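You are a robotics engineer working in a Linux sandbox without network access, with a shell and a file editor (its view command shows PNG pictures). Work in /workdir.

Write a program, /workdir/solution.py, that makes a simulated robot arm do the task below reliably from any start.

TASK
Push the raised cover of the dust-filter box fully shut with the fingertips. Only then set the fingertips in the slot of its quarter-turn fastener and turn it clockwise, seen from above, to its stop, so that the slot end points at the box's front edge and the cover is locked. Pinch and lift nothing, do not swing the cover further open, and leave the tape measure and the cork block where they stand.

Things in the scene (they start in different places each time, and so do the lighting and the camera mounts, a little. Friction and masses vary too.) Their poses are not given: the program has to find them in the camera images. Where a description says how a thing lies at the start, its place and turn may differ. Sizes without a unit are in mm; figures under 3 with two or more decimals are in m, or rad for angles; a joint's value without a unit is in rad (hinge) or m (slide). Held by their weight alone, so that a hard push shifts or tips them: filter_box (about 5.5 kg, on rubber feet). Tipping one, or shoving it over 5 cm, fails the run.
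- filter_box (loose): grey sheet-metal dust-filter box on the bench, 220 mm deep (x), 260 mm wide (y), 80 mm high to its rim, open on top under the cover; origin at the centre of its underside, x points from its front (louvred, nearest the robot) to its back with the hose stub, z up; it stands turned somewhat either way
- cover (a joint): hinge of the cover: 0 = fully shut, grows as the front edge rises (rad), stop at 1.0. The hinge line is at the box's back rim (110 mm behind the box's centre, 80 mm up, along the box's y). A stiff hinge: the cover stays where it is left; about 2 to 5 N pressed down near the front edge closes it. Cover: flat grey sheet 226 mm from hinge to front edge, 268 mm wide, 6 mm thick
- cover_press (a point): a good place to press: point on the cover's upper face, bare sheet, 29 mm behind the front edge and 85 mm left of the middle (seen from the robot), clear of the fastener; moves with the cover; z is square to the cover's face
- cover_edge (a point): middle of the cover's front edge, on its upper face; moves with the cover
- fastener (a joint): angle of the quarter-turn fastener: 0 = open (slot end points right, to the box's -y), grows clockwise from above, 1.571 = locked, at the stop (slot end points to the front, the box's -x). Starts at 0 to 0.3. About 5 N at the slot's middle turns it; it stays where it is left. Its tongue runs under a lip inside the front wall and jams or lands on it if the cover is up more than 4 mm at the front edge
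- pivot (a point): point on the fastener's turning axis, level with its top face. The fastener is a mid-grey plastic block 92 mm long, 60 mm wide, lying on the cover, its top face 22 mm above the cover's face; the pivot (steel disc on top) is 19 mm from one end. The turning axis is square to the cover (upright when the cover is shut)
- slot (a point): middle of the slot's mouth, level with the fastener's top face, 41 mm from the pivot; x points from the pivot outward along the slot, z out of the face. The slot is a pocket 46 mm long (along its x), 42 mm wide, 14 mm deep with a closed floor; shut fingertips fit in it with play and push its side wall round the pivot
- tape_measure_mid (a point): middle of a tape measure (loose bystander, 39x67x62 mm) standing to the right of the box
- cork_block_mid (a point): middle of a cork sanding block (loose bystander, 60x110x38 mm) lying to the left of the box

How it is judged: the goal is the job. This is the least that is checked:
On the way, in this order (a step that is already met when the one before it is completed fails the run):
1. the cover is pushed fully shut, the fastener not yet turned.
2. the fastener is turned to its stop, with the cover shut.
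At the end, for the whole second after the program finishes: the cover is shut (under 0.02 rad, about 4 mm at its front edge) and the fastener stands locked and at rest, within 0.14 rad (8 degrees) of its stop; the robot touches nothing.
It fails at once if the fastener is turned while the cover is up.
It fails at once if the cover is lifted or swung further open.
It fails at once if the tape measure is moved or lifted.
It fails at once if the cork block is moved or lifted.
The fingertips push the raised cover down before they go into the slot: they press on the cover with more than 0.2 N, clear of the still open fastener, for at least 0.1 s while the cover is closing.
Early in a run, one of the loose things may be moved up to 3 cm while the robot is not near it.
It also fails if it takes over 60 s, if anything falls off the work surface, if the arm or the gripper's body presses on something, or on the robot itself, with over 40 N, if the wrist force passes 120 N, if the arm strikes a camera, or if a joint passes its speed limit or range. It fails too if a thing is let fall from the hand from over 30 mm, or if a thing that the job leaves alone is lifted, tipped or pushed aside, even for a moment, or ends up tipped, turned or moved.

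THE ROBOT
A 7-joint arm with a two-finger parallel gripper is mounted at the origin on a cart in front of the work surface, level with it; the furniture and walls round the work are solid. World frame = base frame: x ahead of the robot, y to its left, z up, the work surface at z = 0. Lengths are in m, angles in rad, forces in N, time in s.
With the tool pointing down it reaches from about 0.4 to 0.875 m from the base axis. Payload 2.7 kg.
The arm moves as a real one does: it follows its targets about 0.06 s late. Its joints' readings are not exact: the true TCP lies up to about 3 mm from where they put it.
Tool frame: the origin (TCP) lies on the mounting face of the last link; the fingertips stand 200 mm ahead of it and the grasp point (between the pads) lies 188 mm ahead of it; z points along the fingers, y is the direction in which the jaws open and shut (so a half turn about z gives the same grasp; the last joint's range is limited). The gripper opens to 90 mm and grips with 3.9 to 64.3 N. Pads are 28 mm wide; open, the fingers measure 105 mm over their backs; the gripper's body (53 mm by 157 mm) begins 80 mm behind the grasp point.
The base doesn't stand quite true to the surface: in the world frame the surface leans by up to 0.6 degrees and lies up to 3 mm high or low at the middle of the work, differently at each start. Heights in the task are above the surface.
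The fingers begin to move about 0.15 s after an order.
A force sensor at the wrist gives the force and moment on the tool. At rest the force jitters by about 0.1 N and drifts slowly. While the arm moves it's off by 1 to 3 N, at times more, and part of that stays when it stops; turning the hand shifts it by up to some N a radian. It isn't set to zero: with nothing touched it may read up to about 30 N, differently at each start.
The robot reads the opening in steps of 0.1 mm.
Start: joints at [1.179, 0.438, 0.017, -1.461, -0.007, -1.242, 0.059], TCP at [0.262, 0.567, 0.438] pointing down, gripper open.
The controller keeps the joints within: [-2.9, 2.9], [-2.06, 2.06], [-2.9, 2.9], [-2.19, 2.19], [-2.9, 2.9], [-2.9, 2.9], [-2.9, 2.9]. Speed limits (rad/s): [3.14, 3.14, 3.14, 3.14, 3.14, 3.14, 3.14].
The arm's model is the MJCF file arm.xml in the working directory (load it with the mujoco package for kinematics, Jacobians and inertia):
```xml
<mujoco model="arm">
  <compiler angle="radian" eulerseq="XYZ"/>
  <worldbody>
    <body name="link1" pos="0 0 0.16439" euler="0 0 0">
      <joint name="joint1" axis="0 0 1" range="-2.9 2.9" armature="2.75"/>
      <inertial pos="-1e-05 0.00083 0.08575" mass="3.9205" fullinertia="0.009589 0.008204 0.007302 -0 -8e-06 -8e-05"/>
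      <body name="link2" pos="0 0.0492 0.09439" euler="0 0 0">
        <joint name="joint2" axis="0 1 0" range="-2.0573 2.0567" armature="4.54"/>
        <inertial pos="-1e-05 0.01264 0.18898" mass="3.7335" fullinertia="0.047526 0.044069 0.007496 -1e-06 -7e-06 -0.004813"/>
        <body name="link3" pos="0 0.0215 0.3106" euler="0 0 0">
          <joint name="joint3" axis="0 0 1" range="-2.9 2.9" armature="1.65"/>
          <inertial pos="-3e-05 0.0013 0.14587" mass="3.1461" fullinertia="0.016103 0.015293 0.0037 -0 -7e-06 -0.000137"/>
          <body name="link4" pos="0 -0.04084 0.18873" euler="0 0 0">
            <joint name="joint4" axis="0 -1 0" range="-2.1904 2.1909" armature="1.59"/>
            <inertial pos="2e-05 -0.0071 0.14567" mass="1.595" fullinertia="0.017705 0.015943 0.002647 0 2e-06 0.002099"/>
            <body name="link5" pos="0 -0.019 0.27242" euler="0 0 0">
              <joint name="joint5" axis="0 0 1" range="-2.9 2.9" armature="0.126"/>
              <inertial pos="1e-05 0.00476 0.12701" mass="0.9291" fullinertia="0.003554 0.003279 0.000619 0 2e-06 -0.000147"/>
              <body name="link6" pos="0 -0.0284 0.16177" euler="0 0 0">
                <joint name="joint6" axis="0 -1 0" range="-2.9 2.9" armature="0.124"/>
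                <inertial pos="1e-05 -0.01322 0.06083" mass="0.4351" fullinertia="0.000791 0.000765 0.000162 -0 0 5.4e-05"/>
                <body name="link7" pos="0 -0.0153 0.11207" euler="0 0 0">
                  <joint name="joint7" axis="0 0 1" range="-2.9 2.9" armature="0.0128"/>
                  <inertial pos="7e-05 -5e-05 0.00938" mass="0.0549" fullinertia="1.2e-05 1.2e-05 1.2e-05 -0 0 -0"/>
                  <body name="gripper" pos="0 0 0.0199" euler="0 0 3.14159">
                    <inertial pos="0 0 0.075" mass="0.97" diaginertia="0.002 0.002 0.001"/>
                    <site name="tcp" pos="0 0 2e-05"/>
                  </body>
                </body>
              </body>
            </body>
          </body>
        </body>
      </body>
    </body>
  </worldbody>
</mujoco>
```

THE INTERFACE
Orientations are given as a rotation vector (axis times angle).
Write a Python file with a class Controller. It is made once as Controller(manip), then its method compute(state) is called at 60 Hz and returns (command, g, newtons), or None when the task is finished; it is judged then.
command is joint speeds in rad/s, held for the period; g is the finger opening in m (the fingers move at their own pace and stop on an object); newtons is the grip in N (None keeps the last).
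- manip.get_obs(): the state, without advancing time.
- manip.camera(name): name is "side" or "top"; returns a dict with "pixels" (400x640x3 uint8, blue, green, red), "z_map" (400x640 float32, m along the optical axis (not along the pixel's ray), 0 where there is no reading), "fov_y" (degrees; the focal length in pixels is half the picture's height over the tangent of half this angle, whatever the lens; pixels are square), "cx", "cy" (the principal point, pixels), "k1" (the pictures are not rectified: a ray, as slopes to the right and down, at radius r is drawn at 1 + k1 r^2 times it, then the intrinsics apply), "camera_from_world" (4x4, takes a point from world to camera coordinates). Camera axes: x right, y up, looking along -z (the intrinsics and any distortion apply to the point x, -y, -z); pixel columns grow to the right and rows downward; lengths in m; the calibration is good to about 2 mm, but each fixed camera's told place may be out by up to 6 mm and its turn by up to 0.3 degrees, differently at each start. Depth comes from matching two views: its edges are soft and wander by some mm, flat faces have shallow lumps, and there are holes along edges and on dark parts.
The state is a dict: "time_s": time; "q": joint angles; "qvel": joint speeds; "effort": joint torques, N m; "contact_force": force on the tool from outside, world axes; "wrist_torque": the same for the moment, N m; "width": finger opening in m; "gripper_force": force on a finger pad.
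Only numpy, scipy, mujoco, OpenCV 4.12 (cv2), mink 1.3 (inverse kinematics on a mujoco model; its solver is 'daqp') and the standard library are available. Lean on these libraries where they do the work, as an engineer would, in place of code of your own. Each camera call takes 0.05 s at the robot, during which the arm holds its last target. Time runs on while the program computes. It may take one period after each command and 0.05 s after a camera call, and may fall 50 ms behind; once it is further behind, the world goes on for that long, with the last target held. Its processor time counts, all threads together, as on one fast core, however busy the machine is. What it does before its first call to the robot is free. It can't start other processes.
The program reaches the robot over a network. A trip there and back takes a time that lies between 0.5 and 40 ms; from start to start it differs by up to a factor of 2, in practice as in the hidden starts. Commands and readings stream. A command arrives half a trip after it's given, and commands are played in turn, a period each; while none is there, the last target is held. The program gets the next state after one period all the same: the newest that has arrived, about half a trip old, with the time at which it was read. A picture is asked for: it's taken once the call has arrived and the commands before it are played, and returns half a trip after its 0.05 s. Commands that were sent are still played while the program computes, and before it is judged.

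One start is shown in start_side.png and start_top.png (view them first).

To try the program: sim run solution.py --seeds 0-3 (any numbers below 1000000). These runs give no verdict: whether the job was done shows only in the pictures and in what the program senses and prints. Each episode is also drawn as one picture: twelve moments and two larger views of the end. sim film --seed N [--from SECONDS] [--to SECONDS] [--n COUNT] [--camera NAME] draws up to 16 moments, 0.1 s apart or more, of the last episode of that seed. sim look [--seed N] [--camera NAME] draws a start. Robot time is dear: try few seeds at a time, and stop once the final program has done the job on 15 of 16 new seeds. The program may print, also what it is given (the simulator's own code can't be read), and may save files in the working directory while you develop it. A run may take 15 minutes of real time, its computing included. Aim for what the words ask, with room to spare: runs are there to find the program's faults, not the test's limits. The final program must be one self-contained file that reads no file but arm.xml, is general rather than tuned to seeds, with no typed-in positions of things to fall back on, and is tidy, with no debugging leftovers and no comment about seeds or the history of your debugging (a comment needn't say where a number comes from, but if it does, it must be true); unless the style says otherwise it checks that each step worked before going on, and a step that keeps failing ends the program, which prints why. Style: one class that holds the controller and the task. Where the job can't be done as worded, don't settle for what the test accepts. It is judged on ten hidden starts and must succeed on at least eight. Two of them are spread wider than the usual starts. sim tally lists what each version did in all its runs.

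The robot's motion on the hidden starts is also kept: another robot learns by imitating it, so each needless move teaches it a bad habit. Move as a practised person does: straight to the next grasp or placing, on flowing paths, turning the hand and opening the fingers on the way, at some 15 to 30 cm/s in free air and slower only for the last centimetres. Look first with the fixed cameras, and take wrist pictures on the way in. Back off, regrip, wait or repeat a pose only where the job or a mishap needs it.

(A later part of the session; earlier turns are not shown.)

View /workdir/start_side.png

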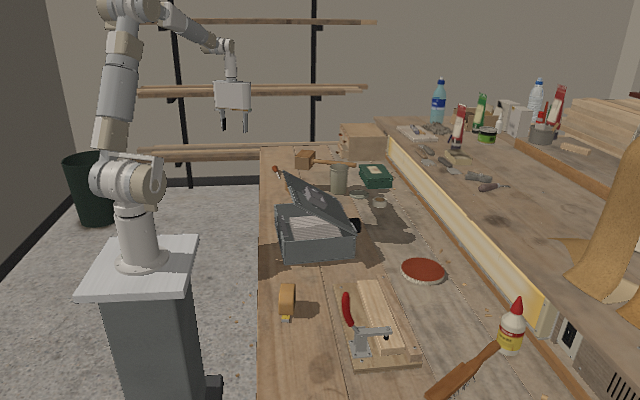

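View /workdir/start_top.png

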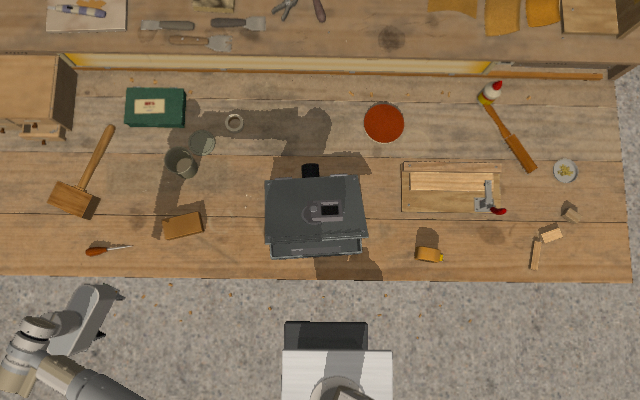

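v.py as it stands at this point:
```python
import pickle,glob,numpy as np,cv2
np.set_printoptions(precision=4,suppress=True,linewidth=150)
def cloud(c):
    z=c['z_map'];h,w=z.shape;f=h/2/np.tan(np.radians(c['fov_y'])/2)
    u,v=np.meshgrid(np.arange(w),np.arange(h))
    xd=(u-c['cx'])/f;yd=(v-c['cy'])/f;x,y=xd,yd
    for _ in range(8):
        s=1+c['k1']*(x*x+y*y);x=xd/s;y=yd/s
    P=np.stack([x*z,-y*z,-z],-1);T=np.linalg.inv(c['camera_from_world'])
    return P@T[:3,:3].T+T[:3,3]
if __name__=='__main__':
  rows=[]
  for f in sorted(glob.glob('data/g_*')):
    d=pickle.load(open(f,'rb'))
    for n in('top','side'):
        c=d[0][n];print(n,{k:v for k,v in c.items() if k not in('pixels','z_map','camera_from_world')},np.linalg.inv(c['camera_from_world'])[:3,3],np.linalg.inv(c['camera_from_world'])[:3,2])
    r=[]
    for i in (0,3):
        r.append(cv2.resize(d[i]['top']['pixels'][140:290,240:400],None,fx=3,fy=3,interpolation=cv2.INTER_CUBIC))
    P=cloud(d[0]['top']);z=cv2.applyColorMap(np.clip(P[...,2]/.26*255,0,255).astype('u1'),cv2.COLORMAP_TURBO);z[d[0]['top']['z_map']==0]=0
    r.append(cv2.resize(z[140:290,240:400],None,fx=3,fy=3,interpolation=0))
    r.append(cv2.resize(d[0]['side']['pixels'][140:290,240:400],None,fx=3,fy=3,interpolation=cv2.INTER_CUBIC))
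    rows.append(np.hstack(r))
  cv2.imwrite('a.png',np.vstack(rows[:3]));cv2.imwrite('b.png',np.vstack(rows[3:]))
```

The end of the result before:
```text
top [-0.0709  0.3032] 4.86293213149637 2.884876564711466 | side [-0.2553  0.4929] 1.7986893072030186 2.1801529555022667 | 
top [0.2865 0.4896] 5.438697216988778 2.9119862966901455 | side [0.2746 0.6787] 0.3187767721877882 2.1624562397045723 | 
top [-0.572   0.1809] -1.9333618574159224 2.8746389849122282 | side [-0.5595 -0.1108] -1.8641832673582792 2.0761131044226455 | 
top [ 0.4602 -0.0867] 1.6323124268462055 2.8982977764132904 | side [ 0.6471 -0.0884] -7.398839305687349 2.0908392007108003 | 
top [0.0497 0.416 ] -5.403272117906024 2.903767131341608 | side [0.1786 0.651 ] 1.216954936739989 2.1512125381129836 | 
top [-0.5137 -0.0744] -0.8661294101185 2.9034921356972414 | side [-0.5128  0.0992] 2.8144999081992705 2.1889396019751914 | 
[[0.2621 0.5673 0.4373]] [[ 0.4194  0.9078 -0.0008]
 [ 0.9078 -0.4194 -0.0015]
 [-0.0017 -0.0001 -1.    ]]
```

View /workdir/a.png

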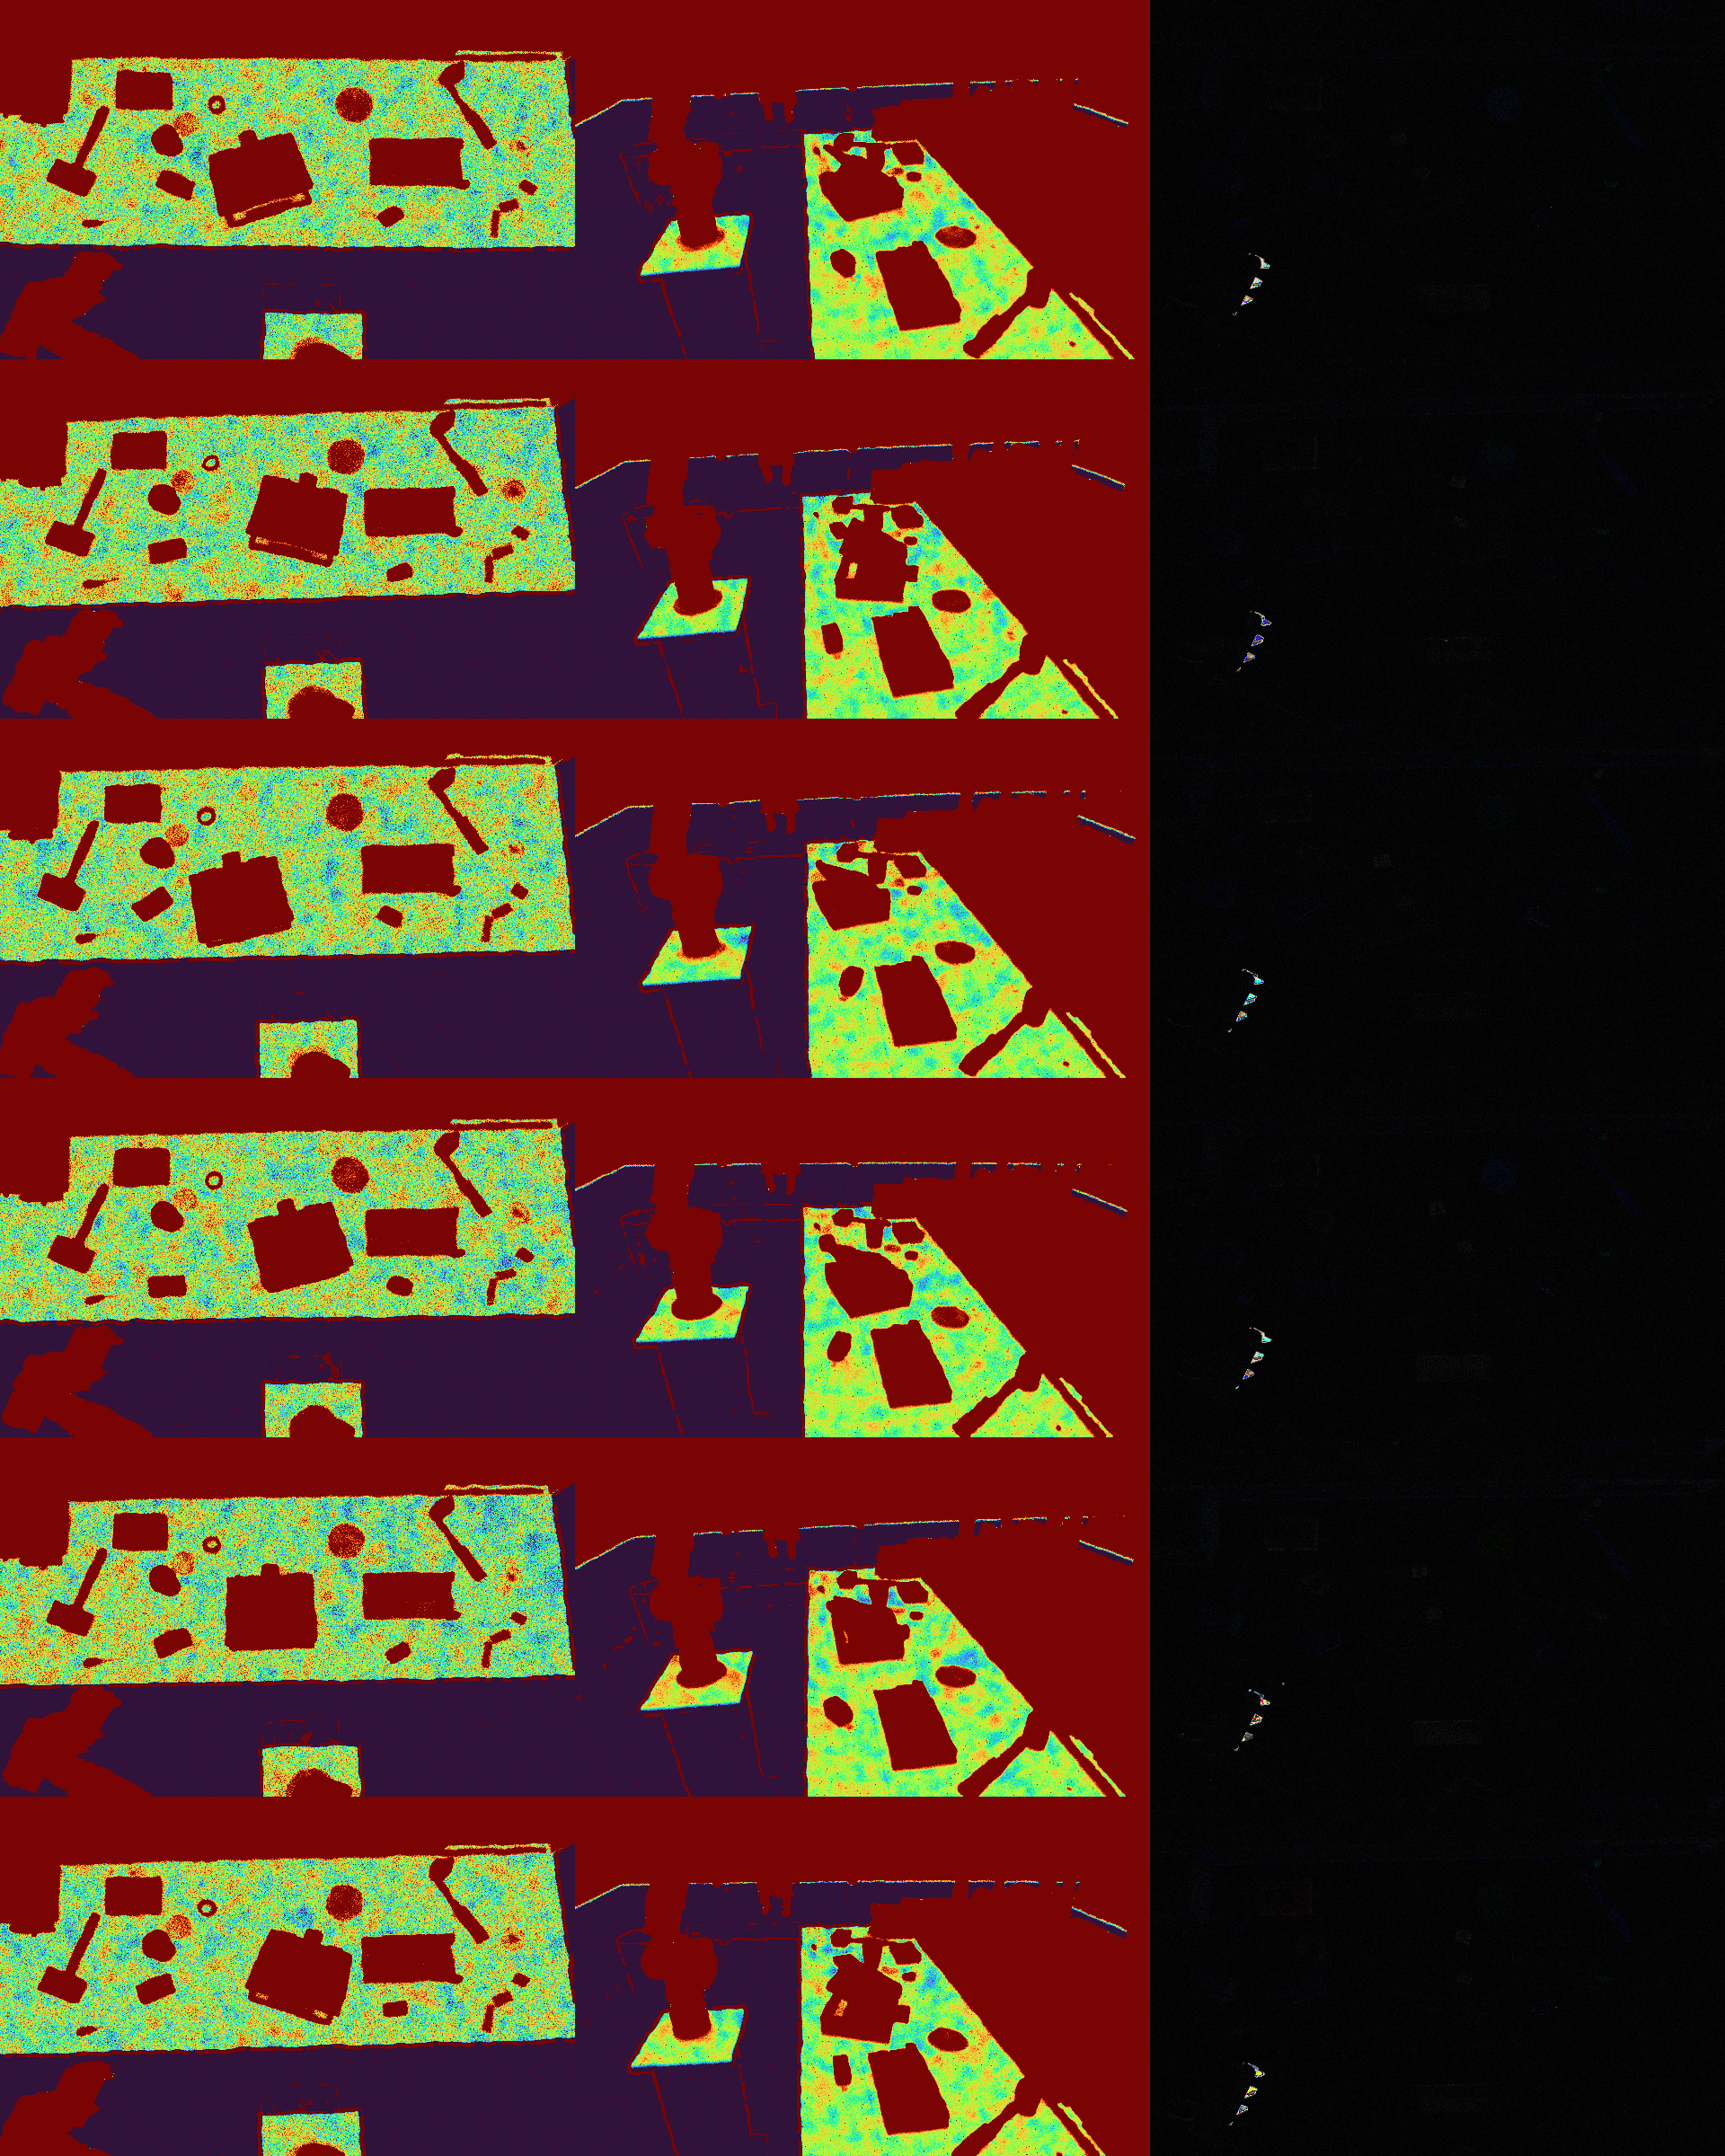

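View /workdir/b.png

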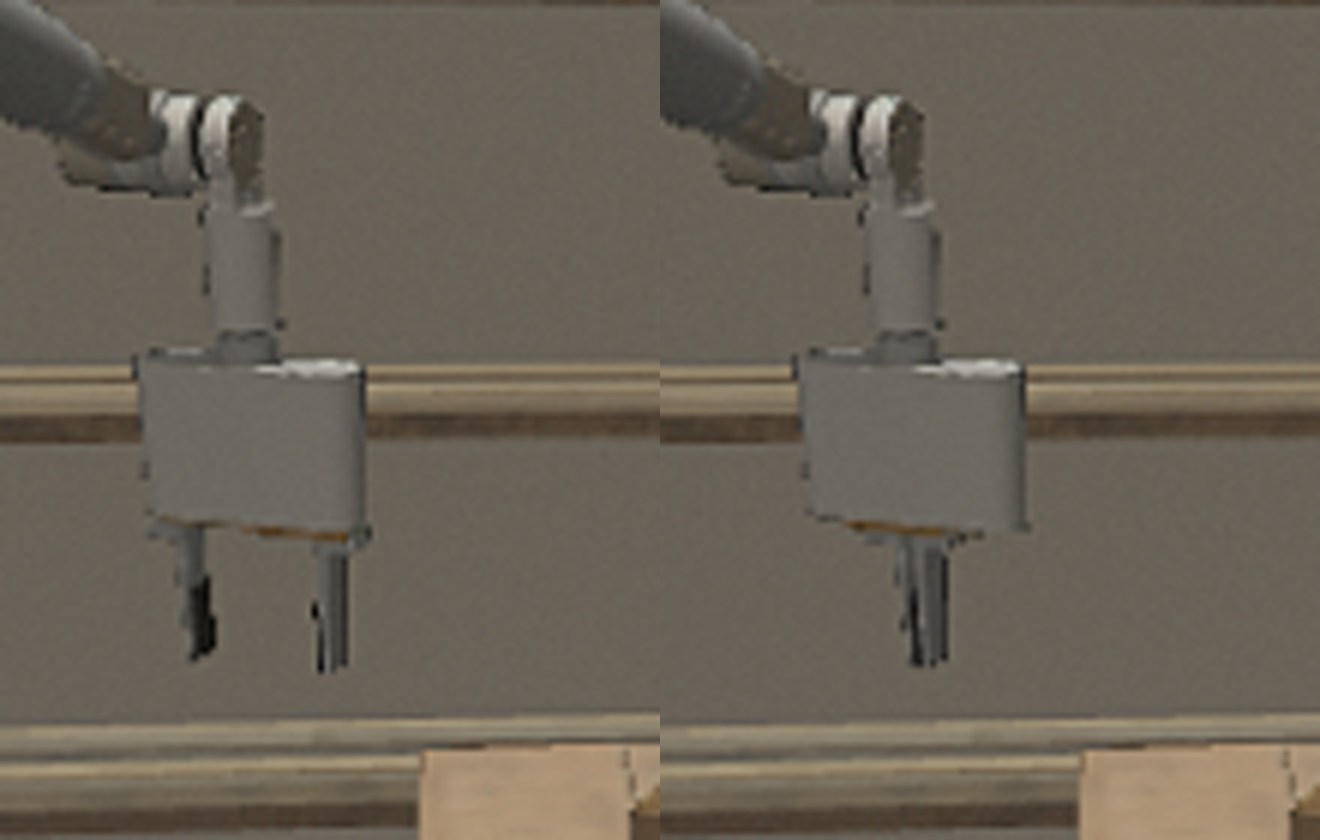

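```bash
cd /workdir; cat > v3.py <<'E'
from v import *
def proj(c,P):
    T=c['camera_from_world'];p=P@T[:3,:3].T+T[:3,3];x=p[...,0]/-p[...,2];y=p[...,1]/p[...,2]
    s=1+c['k1']*(x*x+y*y);f=200/np.tan(np.radians(c['fov_y'])/2)
    return (c['cx']+f*s*x).astype('f4'),(c['cy']+f*s*y).astype('f4')
if __name__=='__main__':
  rows=[]
  for f in sorted(glob.glob('data/g_*')):
    d=pickle.load(open(f,'rb'));c=d[0]['top'];P=cloud(c)
    M=(c['z_map']>0)&(P[...,2]>.075)&(P[...,2]<.33)&(P[...,0]>.25)&(P[...,0]<.9)&(abs(P[...,1])<.45)
    n,l,s,_=cv2.connectedComponentsWithStats(M.astype('u1'));k=1+np.argmax(s[1:,4]);p=P[l==k]
    w=np.ones(len(p),bool)
    for t in(.03,.015,.008,.006,.006):
        c0=p[w].mean(0);nn=np.linalg.svd(p[w]-c0,full_matrices=False)[2][2];nn*=np.sign(nn[2]);w=abs((p-c0)@nn)<t
    yaw=np.arctan2(nn[1],nn[0]);ey=np.array([-np.sin(yaw),np.cos(yaw),0]);ex=np.cross(ey,nn)
    uv=np.c_[(p[w]-c0)@ex,(p[w]-c0)@ey];r=cv2.minAreaRect(uv.astype('f4')*1000)
    c1=c0+ex*r[0][0]/1000+ey*r[0][1]/1000
    print(np.arccos(nn[2]),yaw,r,c1+.113*ex)
    g=np.arange(-150,150,.5)/1000;A,B=np.meshgrid(-g,-g,indexing='ij');o=[]
    for h in(0,.022):
        W=c1+A[...,None]*ex+B[...,None]*ey+h*nn
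        im=cv2.remap(c['pixels'],*proj(c,W),cv2.INTER_CUBIC);im=cv2.convertScaleAbs(im,alpha=1.5)
        if h==0: cv2.rectangle(im,(300-268,300-226),(300+268,300+226),(0,0,255),1)
        else: im[300,::4]=255;im[::4,300]=255
        o.append(im)
    rows.append(np.hstack(o))
  cv2.imwrite('a.png',np.vstack([np.hstack(rows[i:i+2]) for i in(0,2,4)]))
E
python v3.py
```

View /workdir/a.png

```text
0.5440815592859098 0.28869525409754154 ((15.580574035644531, -5.3951416015625), (249.4593963623047, 262.0846862792969), 0.6248146295547485) [0.6841 0.2043 0.0839]
0.4826982953733936 -0.27396209441228925 ((4.9632568359375, -2.4976959228515625), (235.75961303710938, 262.3570556640625), 1.480482816696167) [0.7175 0.0061 0.0889]
0.3980200189174307 0.21366831701377534 ((5.032623291015625, -4.503326416015625), (231.74803161621094, 265.4888000488281), 0.6819689869880676) [0.6356 0.2358 0.0818]
0.3263928047340175 0.2574963879334069 ((3.5870437622070312, -4.552093505859375), (265.34295654296875, 229.335693359375), 89.51607513427734) [0.6877 0.064  0.0861]
0.32110526721088495 0.013733361323056895 ((2.2152557373046875, -3.5353546142578125), (230.25326538085938, 262.47540283203125), 0.18578466773033142) [0.6875 0.1216 0.0795]
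0.49841400171911276 -0.3224201419051033 ((6.499794006347656, -3.4983367919921875), (266.76519775390625, 230.64126586914062), 89.57979583740234) [ 0.6763 -0.0145  0.0798]
```

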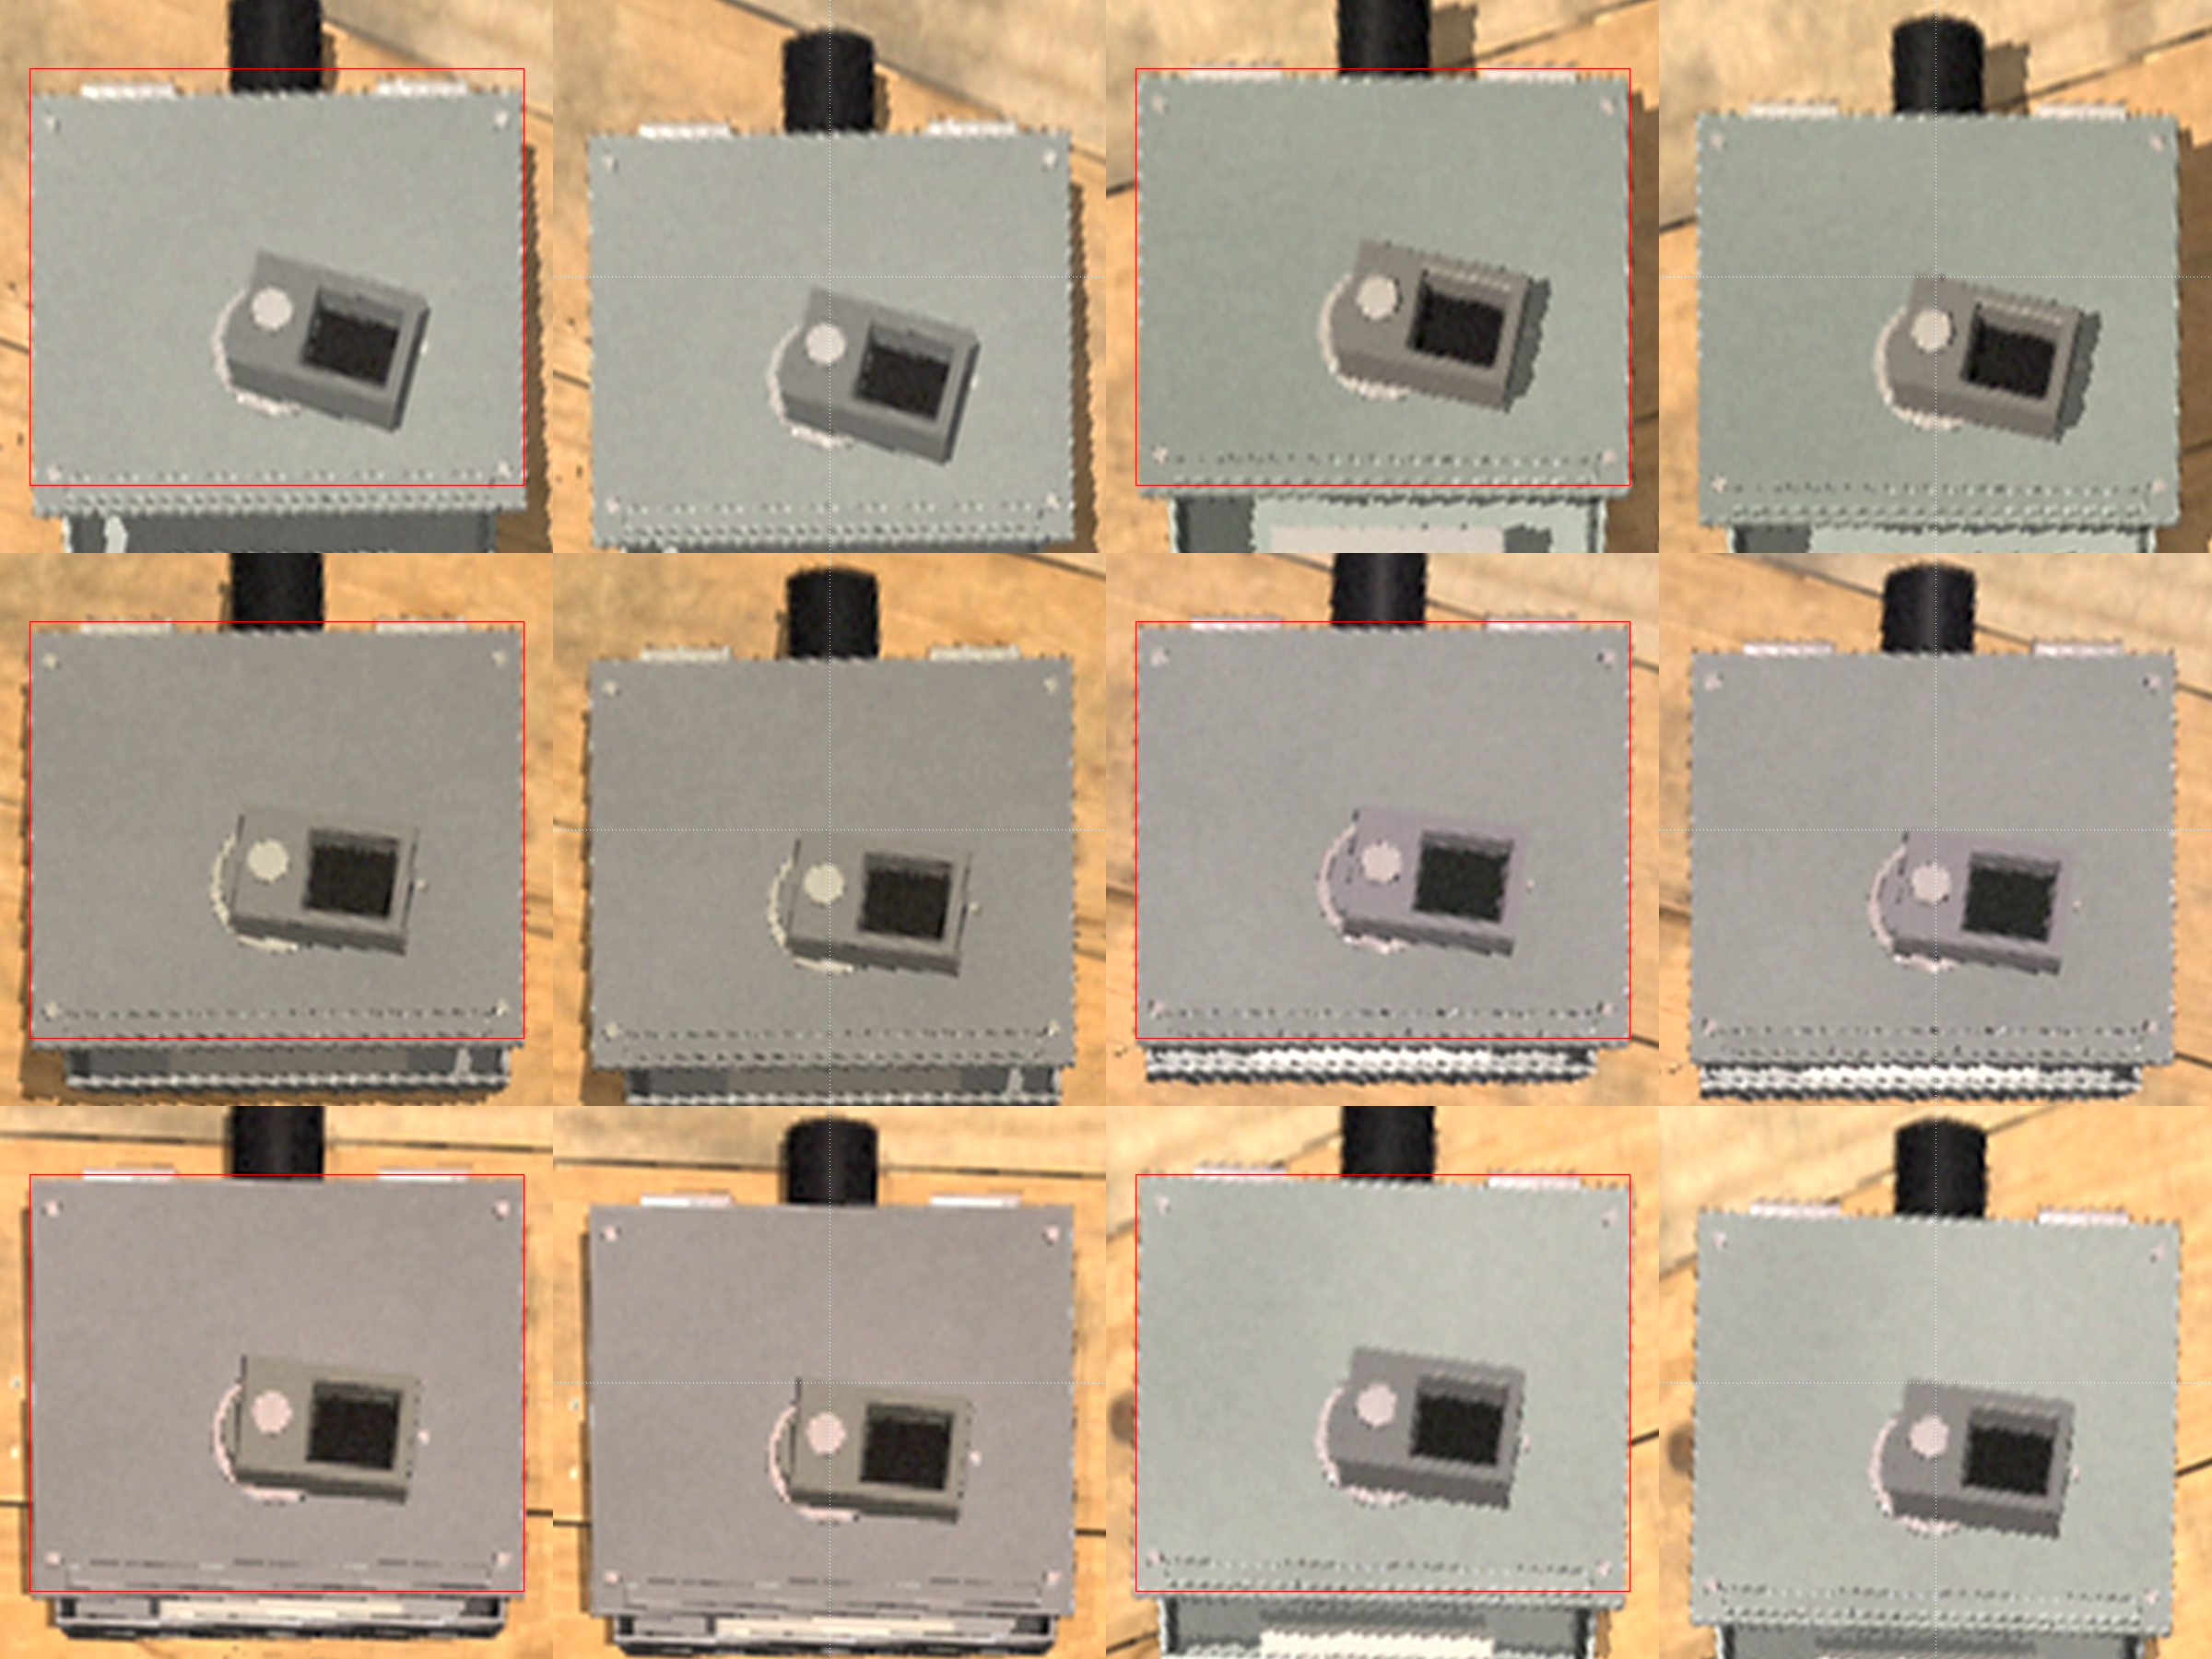

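```bash
cd /workdir; cat > v4.py <<'E'
from v3 import *
from scipy.optimize import least_squares
from scipy.spatial.transform import Rotation as Ro
import time
def sbox(p,c,h):
    q=np.abs(p-c)-h
    return np.linalg.norm(np.maximum(q,0),axis=-1)+np.minimum(q.max(-1),0)
def Rz(a): c,s=np.cos(a),np.sin(a);return np.array([[c,-s,0],[s,c,0],[0,0,1]])
def Ry(a): c,s=np.cos(a),np.sin(a);return np.array([[c,0,s],[0,1,0],[-s,0,c]])
def table(c,P):
    ok=(c['z_map']>0)&(abs(P[...,2])<.03)&(P[...,0]>.38)&(P[...,0]<.85)&(abs(P[...,1])<.5)
    p=P[ok];A=np.c_[p[:,0],p[:,1],np.ones(len(p))];k=np.ones(len(p),bool)
    for _ in range(4):
        co=np.linalg.lstsq(A[k],p[k,2],rcond=None)[0];k=abs(p[:,2]-A@co)<.006
    return co
def frame(x,co):
    R=Ro.from_rotvec([co[1],-co[0],0]).as_matrix()@Rz(x[2]);return R,np.array([x[0],x[1],co@[x[0],x[1],1]])
def sdf(x,p,co):
    R,o=frame(x,co);b=(p-o)@R
    k=(b-[.11,0,.08])@Ry(x[3]);f=(k-[-.137,0,.006])@Rz(-np.pi/2-x[4])
    return np.minimum.reduce([abs(sbox(b,[0,0,.04],[.11,.13,.04])),abs(sbox(k,[-.113,0,.003-.003],[.113,.134,.006])),abs(np.maximum(sbox(f,[.027,0,.011],[.046,.03,.011]),-sbox(f,[.041,0,.022],[.023,.021,.014])))])
def disc(c,x,co):
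    R,o=frame(x,co);K=R@Ry(x[3]);h=o+R@[.11,0,.08]
    g=np.arange(-30,31)/1000;A,B=np.meshgrid(g,g,indexing='ij');W=h+np.stack([A-.137,B,A*0+.028],-1)@K.T
    im=cv2.remap(cv2.cvtColor(c['pixels'],cv2.COLOR_BGR2GRAY),*proj(c,W),cv2.INTER_LINEAR).astype('f4')
    t=np.zeros((31,31),'f4');cv2.circle(t,(15,15),11,1,-1)
    r=cv2.matchTemplate(im,t,cv2.TM_CCOEFF_NORMED);i,j=np.unravel_index(r.argmax(),r.shape);return i-15,j-15,round(float(r.max()),2)
if __name__=='__main__':
  G=[(.544,.2887,.6841,.2043),(.48,-.274,.7175,.006),(.398,.2137,.6356,.2358),(.326,.257,.6877,.064),(.32,.0137,.6875,.1216),(.498,-.322,.676,-.0145)]
  for f,g in zip(sorted(glob.glob('data/g_*')),G):
    d=pickle.load(open(f,'rb'));x0=np.array([g[2]-.115*np.cos(g[1]),g[3]-.115*np.sin(g[1]),g[1],g[0],.15])
    for n in('top','side'):
      for i in (0,3):
        c=d[i][n];P=cloud(c);co=table(c,P);p=P[(c['z_map']>0)&(P[...,2]>.02)&(np.linalg.norm(P-[x0[0],x0[1],.1],axis=-1)<.25)]
        x=x0;t=time.time()
        for gate,fs in((.02,.005),(.008,.003)):
            q=p[sdf(x,p,co)<gate][::2];s=least_squares(sdf,x,args=(q,co),loss='cauchy',f_scale=fs,x_scale=[1,1,8,8,25],xtol=1e-4,ftol=1e-4);x=s.x
        print(n,x,len(q),round(np.median(s.fun)*1000,2),disc(c,x,co),round(time.time()-t,3))
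    print()
E
OMP_NUM_THREADS=1 python v4.py
```

```text
top [0.566  0.1693 0.2974 0.5398 0.292 ] 3417 1.77 (np.int64(0), np.int64(3), 0.92) 0.119
top [0.5668 0.1678 0.304  0.5392 0.3225] 3429 1.84 (np.int64(0), np.int64(5), 0.92) 0.11
side [0.5601 0.1681 0.2877 0.5945 0.2436] 1297 2.17 (np.int64(9), np.int64(-14), 0.32) 0.059
side [0.5593 0.1673 0.289  0.6076 0.05  ] 1319 2.07 (np.int64(8), np.int64(-15), 0.33) 0.034

top [ 0.6057  0.0367 -0.2612  0.479   0.2535] 3331 1.8 (np.int64(0), np.int64(5), 0.89) 0.082
top [ 0.606   0.0377 -0.2569  0.4799  0.2642] 3342 1.85 (np.int64(-1), np.int64(4), 0.89) 0.095
side [ 0.6043  0.0429 -0.2632  0.4824  0.2756] 1996 1.61 (np.int64(-2), np.int64(8), 0.79) 0.099
side [ 0.6047  0.0432 -0.2658  0.4806  0.2096] 1993 1.63 (np.int64(-2), np.int64(9), 0.79) 0.078

top [0.5239 0.2104 0.2222 0.3833 0.2279] 3844 1.93 (np.int64(-3), np.int64(5), 0.93) 0.119
top [0.5225 0.2111 0.219  0.3869 0.1733] 3815 1.97 (np.int64(-2), np.int64(4), 0.93) 0.125
side [0.5298 0.1999 0.2094 0.396  0.2591] 1298 1.56 (np.int64(-1), np.int64(8), 0.83) 0.055
side [0.5291 0.1992 0.2169 0.3942 0.1704] 1322 1.64 (np.int64(0), np.int64(10), 0.82) 0.057

top [0.5767 0.0384 0.2428 0.3252 0.1526] 3684 2.06 (np.int64(-1), np.int64(-2), 0.88) 0.1
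top [0.5773 0.0369 0.2699 0.323  0.1889] 3683 1.95 (np.int64(-1), np.int64(0), 0.88) 0.09
side [0.5812 0.039  0.2485 0.3236 0.1836] 1682 1.51 (np.int64(3), np.int64(14), 0.73) 0.047
side [0.5806 0.0388 0.2559 0.3281 0.1421] 1708 1.45 (np.int64(3), np.int64(13), 0.73) 0.046

top [0.5735 0.1214 0.0313 0.3161 0.141 ] 3581 2.04 (np.int64(-1), np.int64(2), 0.92) 0.102
top [0.5733 0.122  0.0282 0.3167 0.145 ] 3617 2.02 (np.int64(0), np.int64(1), 0.92) 0.087
side [0.5757 0.1213 0.0209 0.3126 0.1842] 1660 1.7 (np.int64(-5), np.int64(11), 0.8) 0.039
side [0.5739 0.1215 0.0252 0.3121 0.1733] 1644 1.81 (np.int64(-3), np.int64(13), 0.81) 0.042

top [ 0.5659  0.0251 -0.3318  0.4811  0.1277] 3534 1.8 (np.int64(0), np.int64(0), 0.92) 0.086
top [ 0.5662  0.0241 -0.3342  0.4789  0.1159] 3497 1.8 (np.int64(0), np.int64(1), 0.92) 0.084
side [ 0.5711  0.0183 -0.3353  0.4789  0.1374] 2274 1.55 (np.int64(-4), np.int64(7), 0.76) 0.059
side [ 0.5723  0.0174 -0.3329  0.4776  0.1561] 2297 1.42 (np.int64(-5), np.int64(7), 0.77) 0.078
```

```bash
cd /workdir; cat > solution.py <<'E'
"""Push the filter box's cover shut, then lock its quarter-turn fastener."""
import cv2
import mink
import mujoco
import numpy as np
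from scipy.optimize import least_squares
from scipy.spatial.transform import Rotation

DT = 1 / 60
UP = np.array([0.0, 0.0, 1.0])

# Geometry, m. The cover's frame has its origin on the hinge and the box's axes when shut.
BOX_HALF = np.array([0.110, 0.130, 0.040])
HINGE = np.array([0.110, 0.0, 0.080])
COVER_LENGTH, COVER_WIDTH, COVER_THICKNESS = 0.226, 0.268, 0.006
PRESS = np.array([-0.190, 0.085, COVER_THICKNESS])
PIVOT = np.array([-0.137, 0.0, COVER_THICKNESS + 0.022])
DISC_RADIUS = 0.011
SLOT_RADIUS, SLOT_LENGTH, SLOT_WIDTH, SLOT_DEPTH = 0.041, 0.046, 0.042, 0.014
FINGER_LENGTH, FINGER_HALF_THICKNESS = 0.200, 0.0075
LOCKED = np.pi / 2

# Motion, m/s and m/s^2.
FREE_SPEED, PUSH_SPEED, CREEP_SPEED, ACCELERATION = 0.30, 0.09, 0.012, 0.6


class Controller:
    class Failure(Exception):
        """A step could not be done."""

    def __init__(self, manip):
        self.manip = manip
        spec = mujoco.MjSpec.from_file("arm.xml")
        spec.body("gripper").add_site(name="tip", pos=[0, 0, FINGER_LENGTH])
        self.model = spec.compile()
        self.sensed = mujoco.MjData(self.model)
        self.reference = mink.Configuration(self.model)
        self.tip_task = mink.FrameTask("tip", "site", position_cost=1.0, orientation_cost=0.1)
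        self.posture_task = mink.PostureTask(self.model, cost=[0, 0, 0.01, 0, 0, 0, 0], gain=0.02)
        self.posture_task.set_target(np.zeros(7))
        self.limits = [
            mink.ConfigurationLimit(self.model, gain=0.2, min_distance_from_limits=0.03),
            mink.VelocityLimit(self.model, {f"joint{i}": 2.0 for i in range(1, 8)}),
        ]
        self.state = None
        self.forces = []
        self.zero = np.zeros(3)
        self.speed = 0.0
        self.rays, self.bench = {}, {}
        self.steps = self.task()

    def compute(self, state):
        self.state = state
        self.forces.append(np.array(state["contact_force"]))
        try:
            return next(self.steps), 0.0, 20.0
        except StopIteration:
            return None
        except self.Failure as failure:
            print("Stopped:", failure)
            return None

    #TASK

    # ---------------------------------------------------------------- motion

    def tip(self):
        """Where the joint readings put the fingertips."""
        self.sensed.qpos[:] = self.state["q"]
        mujoco.mj_kinematics(self.model, self.sensed)
        return self.sensed.site("tip").xpos.copy()

    def force(self, samples=2):
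        return np.mean(self.forces[-samples:], axis=0) - self.zero

    def tare(self):
        self.zero = np.mean(self.forces[-6:], axis=0)

    def command(self, pose):
        """Joint speeds that take the downward tool to (x, y, z, heading of the jaw axis)."""
        self.pose = np.array(pose)
        jaws = self.turn_z(pose[3])[:, 0]
        rotation = mink.SO3.from_matrix(np.column_stack([np.cross(jaws, -UP), jaws, -UP]))
        self.tip_task.set_target(mink.SE3.from_rotation_and_translation(rotation, self.pose[:3]))
        speeds = mink.solve_ik(self.reference, [self.tip_task, self.posture_task], DT, "daqp",
                               damping=1e-6, limits=self.limits)
        self.reference.integrate_inplace(speeds, DT)
        return speeds

    def follow(self, path, top_speed, end_speed=0.0, until=None):
        """Run along a dense list of poses. Returns True if `until` cut the move short."""
        legs = np.diff(path[:, :3], axis=0)
        lengths = np.maximum(np.linalg.norm(legs, axis=1), 1e-9)
        along = np.r_[0, np.cumsum(lengths)]
        bends = np.linalg.norm(np.diff(legs / lengths[:, None], axis=0), axis=1) / lengths[1:]
        allowed = np.r_[np.inf, np.sqrt(ACCELERATION / (bends + 1e-9)), end_speed]
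        allowed = np.minimum(allowed, top_speed)
        squared = allowed ** 2 + 2 * ACCELERATION * along
        squared = np.minimum.accumulate(squared[::-1])[::-1] - 2 * ACCELERATION * along
        done = 0.0
        while done < along[-1]:
            if until and until():
                self.speed = 0.0
                return True
            limit = np.sqrt(max(np.interp(done + self.speed * DT / 2, along, squared), 2e-5))
            self.speed = min(self.speed + ACCELERATION * DT, limit)
            done += self.speed * DT
            yield self.command([np.interp(done, along, column) for column in path.T])
        return False

    def hold(self, seconds):
        self.speed = 0.0
        for _ in range(round(seconds / DT)):
            yield self.command(self.pose)

    def curve(self, goal, leave=(0, 0, 0), arrive=(0, 0, 0)):
        """Cubic Bezier path from the present pose to `goal`, turning the hand on the way."""
        t = np.linspace(0, 1, 80)[:, None]
        a, b = self.pose[:3], goal[:3]
        points = ((1 - t) ** 3 * a + 3 * (1 - t) ** 2 * t * (a + leave)
                  + 3 * (1 - t) * t ** 2 * (b - arrive) + t ** 3 * b)
        return np.hstack([points, self.pose[3] + (goal[3] - self.pose[3]) * t * t * (3 - 2 * t)])

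    # ---------------------------------------------------------------- geometry

    @staticmethod
    def turn_z(angle):
        c, s = np.cos(angle), np.sin(angle)
        return np.array([[c, -s, 0], [s, c, 0], [0, 0, 1]])

    @staticmethod
    def turn_y(angle):
        c, s = np.cos(angle), np.sin(angle)
        return np.array([[c, 0, s], [0, 1, 0], [-s, 0, c]])

    @staticmethod
    def block_distance(points, centre, half):
        excess = np.abs(points - centre) - half
        return np.linalg.norm(np.maximum(excess, 0), axis=1) + np.minimum(excess.max(axis=1), 0)

    def box_frame(self, box, bench):
        """Axes and origin of a box (x, y, yaw, cover angle) on the plane z = bench . (x, y, 1)."""
        lean = Rotation.from_rotvec([bench[1], -bench[0], 0]).as_matrix()
        return lean @ self.turn_z(box[2]), np.array([box[0], box[1], bench @ [box[0], box[1], 1]])

    def cover_frame(self, box, bench):
        axes, origin = self.box_frame(box, bench)
        return axes @ self.turn_y(box[3]), origin + axes @ HINGE

    # ---------------------------------------------------------------- vision

    def look(self, name):
        """A picture with its world points; the first one also gives the bench's plane."""
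        view = dict(self.manip.camera(name))
        depth = view["z_map"]
        view["focal"] = depth.shape[0] / 2 / np.tan(np.radians(view["fov_y"]) / 2)
        to_world = np.linalg.inv(view["camera_from_world"])
        view["eye"] = to_world[:3, 3]
        if name not in self.rays:
            rows, columns = np.indices(depth.shape, dtype=np.float32)
            x, y = (columns - view["cx"]) / view["focal"], (rows - view["cy"]) / view["focal"]
            scale = np.ones_like(x)
            for _ in range(4):
                scale = 1 + view["k1"] * (x * x + y * y) / scale ** 2
            rays = np.dstack([x / scale, -y / scale, -np.ones_like(x)]) @ to_world[:3, :3].T
            self.rays[name] = rays.astype(np.float32)
        points = self.rays[name] * depth[..., None] + view["eye"].astype(np.float32)
        x, y, z = np.moveaxis(points, -1, 0)
        view["points"] = points
        view["in_reach"] = (depth > 0) & (x > 0.25) & (x < 0.92) & (abs(y) < 0.55) & (z > -0.03)
        if name not in self.bench:
            flat = points[view["in_reach"] & (z < 0.03) & (x > 0.35)][::5].astype(float)
            terms, keep = np.c_[flat[:, :2], np.ones(len(flat))], slice(None)
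            for gate in (0.012, 0.007, 0.006, 0.006):
                self.bench[name] = np.linalg.lstsq(terms[keep], flat[keep, 2], rcond=None)[0]
                keep = abs(terms @ self.bench[name] - flat[:, 2]) < gate
        view["bench"] = self.bench[name]
        return view

    @staticmethod
    def sample(view, points):
        """The picture's brightness at a grid of world points."""
        to_camera = view["camera_from_world"]
        x, y, z = np.moveaxis(points @ to_camera[:3, :3].T + to_camera[:3, 3], -1, 0)
        x, y = -x / z, y / z
        scale = view["focal"] * (1 + view["k1"] * (x * x + y * y))
        grey = cv2.cvtColor(view["pixels"], cv2.COLOR_BGR2GRAY).astype(np.float32)
        return cv2.remap(grey, np.float32(view["cx"] + scale * x),
                         np.float32(view["cy"] + scale * y), cv2.INTER_LINEAR)

    def find_box(self, view):
        """Rough box pose from the raised flat sheet that has the cover's size."""
        raised = np.uint8(view["in_reach"] & (view["points"][..., 2] > 0.09))
        raised = cv2.morphologyEx(raised, cv2.MORPH_OPEN, np.ones((5, 5), np.uint8))
        _, labels, stats, _ = cv2.connectedComponentsWithStats(raised)
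        for label in 1 + np.argsort(-stats[1:, cv2.CC_STAT_AREA])[:3]:
            points = sheet = view["points"][labels == label].astype(float)
            for gate in (0.03, 0.015, 0.008, 0.006):
                if len(sheet) < 500:
                    break
                centre = sheet.mean(axis=0)
                normal = np.linalg.eigh(np.cov(sheet.T))[1][:, 0]
                sheet = points[abs((points - centre) @ normal) < gate]
            if len(sheet) < 500:
                continue
            normal *= np.sign(normal[2])
            yaw, tilt = np.arctan2(normal[1], normal[0]), np.arccos(normal[2])
            axes = self.turn_z(yaw) @ self.turn_y(tilt)
            low, high = np.percentile((sheet - centre) @ axes, [1, 99], axis=0)
            if abs(high[1] - low[1] - COVER_WIDTH) < 0.05 and abs(yaw) < 1.3:
                edge = centre + axes @ [low[0], (low[1] + high[1]) / 2, 0]
                origin = edge + axes @ [COVER_LENGTH, 0, -COVER_THICKNESS] - self.turn_z(yaw) @ HINGE
                return np.array([origin[0], origin[1], yaw, tilt])
        raise self.Failure("the top camera shows no raised cover")

    def box_distance(self, box, points, bench, angle):
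        """Distance of points from the box's walls, its cover or its fastener at `angle`."""
        axes, origin = self.box_frame(box, bench)
        in_box = (points - origin) @ axes
        in_cover = (in_box - HINGE) @ self.turn_y(box[3])
        in_fastener = (in_cover - PIVOT) @ self.turn_z(-LOCKED - angle)
        walls = self.block_distance(in_box, [0, 0, BOX_HALF[2]], BOX_HALF)
        cover = self.block_distance(in_cover, [-COVER_LENGTH / 2, 0, 0],
                                    [COVER_LENGTH / 2, COVER_WIDTH / 2, COVER_THICKNESS])
        fastener = self.block_distance(in_fastener, [0.027, 0, -0.011], [0.046, 0.030, 0.011])
        return np.minimum(np.minimum(abs(walls), abs(cover)), abs(fastener))

    def fit_box(self, view, box, angle, gates=(0.02, 0.008)):
        points = view["points"][view["in_reach"]]
        near = (np.linalg.norm(points[:, :2] - box[:2], axis=1) < 0.22) & (points[:, 2] > 0.02)
        points = points[near].astype(float)
        for gate in gates:
            close = points[self.box_distance(box, points, view["bench"], angle) < gate]
            if len(close) < 400:
                raise self.Failure("too little of the box is in sight")
            box = least_squares(self.box_distance, box, loss="cauchy", f_scale=gate / 3,
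                                args=(close[::1 + len(close) // 1200], view["bench"], angle),
                                x_scale=[1, 1, 8, 8], xtol=1e-3, ftol=1e-3, max_nfev=12).x
        return box

    def find_fastener(self, view, box):
        """The steel pivot disc, in the cover's frame, and the angle of the dark slot beside it."""
        axes, hinge = self.cover_frame(box, view["bench"])
        grid = np.moveaxis(np.mgrid[-60:61, -60:61, 0:1][..., 0], 0, -1) * 0.0005
        patch = self.sample(view, hinge + (PIVOT + grid) @ axes.T)
        disc = np.float32(np.linalg.norm(grid[30:-30, 30:-30], axis=-1) < DISC_RADIUS)
        match = cv2.matchTemplate(patch, disc, cv2.TM_CCOEFF_NORMED)
        pivot = PIVOT + grid[30:-30, 30:-30].reshape(-1, 3)[match.argmax()]
        floor = np.mgrid[-0.02:0.0201:0.002, -0.019:0.0191:0.002, 0:1][..., 0]
        floor = np.moveaxis(floor, 0, -1).reshape(-1, 3) + [SLOT_RADIUS, 0, -SLOT_DEPTH / 2]
        angles = np.arange(-0.3, 1.9, 0.02)
        floors = np.array([floor @ self.turn_z(-LOCKED - angle).T for angle in angles])
        shade = self.sample(view, hinge + (pivot + floors) @ axes.T).mean(axis=1)
        weight = np.maximum(shade.min() + 0.4 * (np.median(shade) - shade.min()) - shade, 0)
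        return pivot, angles @ weight / weight.sum(), match.max()
E
cat > devtask.py <<'E'
    def task(self):
        import pickle,time
        self.rec=rec=dict(log=[],views={})
        def snap(k):
            vs={n:self.look(n) for n in('top','side')}
            rec['views'][k]=dict(st=self.state,**{n:{a:b for a,b in v.items() if a not in('points','in_reach')} for n,v in vs.items()})
            return vs
        g=self.run(snap,rec);self.ph='a'
        for c in g:
            yield c
            rec['log'].append((self.ph,np.r_[self.state['time_s'],self.pose,self.tip(),self.forces[-1],self.state['wrist_torque'],self.state['q']]))
        pickle.dump(rec,open('/workdir/data/r_%d.pkl'%(time.time()*1000),'wb'))
    def run(self,snap,rec):
        np.set_printoptions(precision=4,suppress=True)
        self.reference.update(np.array(self.state['q']))
        tip=self.tip();J=self.sensed.site('tip').xmat.reshape(3,3)[:,1];self.pose=np.r_[tip,np.arctan2(J[1],J[0])]
        vs=snap('start');top=vs['top']
        box=self.find_box(top);box=self.fit_box(top,box,.15);pv,ang,sc=self.find_fastener(top,box)
        s0=self.fit_box(vs['side'],box,ang)
        print('top',box,pv,ang,sc,'side',s0)
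        box[:2]+=(self.turn_z(box[2])@[0,pv[1],0])[:2]
        bench=top['bench']
        def press(a):
            ax,h=self.cover_frame(np.r_[box[:3],a],bench);return np.r_[h+ax@PRESS+self.turn_z(box[2])[:,0]*.005,box[2]]
        goal=press(box[3]+.25);goal[:2]=press(box[3]+.1)[:2]
        d=goal[:3]-self.pose[:3]
        yield from self.follow(self.curve(goal,d*.35+UP*.04,-UP*.05),FREE_SPEED)
        yield from self.hold(.2)
        vs=snap('hover');s1=self.fit_box(vs['side'],s0,ang,(.04,.02,.008));print('moved',s1-s0)
        if np.linalg.norm((s1-s0)[:2])>.005: box[:3]+=(s1-s0)[:3]
        self.tare();self.ph='push'
        arc=np.array([press(a) for a in np.linspace(box[3],.04,40)])
        t=arc[1,:3]-arc[0,:3];t*=.015/np.linalg.norm(t)
        yield from self.follow(np.vstack([self.curve(arc[0],-UP*.015,t),arc[1:]]),PUSH_SPEED,CREEP_SPEED,lambda:self.force()[2]>20)
        self.ph='creep'
        yield from self.follow(self.curve(press(-.06)),CREEP_SPEED,0,lambda:self.force()[2]>11)
        self.ph='shut'
        yield from self.hold(.3)
        face=self.tip()[2];print('shut',face-press(0)[2],self.force())
        snap('shut')
        ax,h=self.cover_frame(np.r_[box[:3],0],bench);piv=h+ax@PIVOT;piv[2]+=face-press(0)[2]
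        rec.update(piv=piv.copy(),box=box.copy(),ang=ang)
        def slot(a,z,off=0):
            return np.r_[piv+self.turn_z(box[2]-LOCKED-a)@[SLOT_RADIUS,off,z],box[2]-a]
        self.ph='over'
        yield from self.follow(self.curve(slot(ang,.012),UP*.08,-UP*.03),FREE_SPEED)
        yield from self.hold(.3);snap('over');self.tare();self.ph='in'
        hit=yield from self.follow(self.curve(slot(ang,-.010)),.02,0,lambda:self.force()[2]>4)
        yield from self.hold(.2);print('in',hit,self.tip()[2]-piv[2])
        if not hit:
          c=self.pose.copy();R=self.turn_z(box[2]-LOCKED-ang)
          for k,d in (('r+',R[:,0]),('r-',-R[:,0]),('t-',-R[:,1])):
            self.tare();self.ph=k
            yield from self.follow(self.curve(c+np.r_[d*.03,0]),.008,0,lambda:-self.force()@d>2)
            print(k,(self.tip()-slot(ang,0)[:3])@R,self.force())
            self.ph='back'
            yield from self.follow(self.curve(c),.04);yield from self.hold(.2)
          self.tare();self.ph='turn'
          arc=np.array([slot(a,-.01,-.0135) for a in np.linspace(ang,1.3,40)])
          yield from self.follow(self.curve(arc[0]),.02)
          yield from self.follow(arc,.05,.01,lambda:np.linalg.norm(self.force())>20)
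          self.ph='stop'
          arc=np.array([slot(a,-.01,-.0135) for a in np.linspace(1.3,1.95,40)])
          yield from self.follow(arc,.01,0,lambda:np.linalg.norm(self.force())>14)
          yield from self.hold(.3);print('stop',box[2]-self.pose[3],self.force());snap('stop')
        self.ph='out'
        yield from self.follow(self.curve(self.pose+[.002,-.003,.08,0]),.15)
        yield from self.hold(.2);snap('end')
E
sed '/#TASK/r devtask.py' solution.py > dev.py; sim run dev.py --seeds 0-1
```

```text
seed 0: ran (20.78 s)
  peaks (forces smoothed over 0.04 s; joint_speed as a share of its limit): {'wrist_N': 13.77, 'joint_speed': 0.4}
  printed:
    top [0.566  0.1676 0.2989 0.5429] [-0.1365  0.0045  0.028 ] 0.3194939029263235 0.92107034 side [0.5606 0.1682 0.289  0.5345]
    moved [-0.001  -0.001   0.0028  0.0133]
    shut -0.004795138769720958 [-3.8202 -0.7344 13.618 ]
    in False -0.009474151584538085
    r+ [ 0.0129  0.0006 -0.0093] [ 0.0558  2.1077 -0.3802]
    r- [-0.0057  0.0006 -0.0093] [ 0.4401 -2.2783  0.1463]
    t- [-0.0004 -0.0168 -0.0091] [ 2.0884 -0.8542 -0.8732]
    stop 1.5664202932347981 [12.4798 -6.5442 -2.5866]
seed 1: ran (9.75 s)
  peaks (forces smoothed over 0.04 s; joint_speed as a share of its limit): {'wrist_N': 15.02, 'joint_speed': 0.41}
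  printed:
    top [0.5241 0.2131 0.2173 0.3852] [-0.1405  0.0025  0.028 ] 0.13536071969835187 0.92982 side [0.5296 0.1998 0.2091 0.3937]
    moved [-0.001   0.0007  0.0126  0.0045]
    shut -0.0010802689861379444 [-4.7764 -0.6973 13.983 ]
    in True -0.0005558637628955004
seed 0 drawn, picture: /workdir/pics/film_8_0.png
seed 1 drawn, picture: /workdir/pics/film_8_1.png
2 run
```

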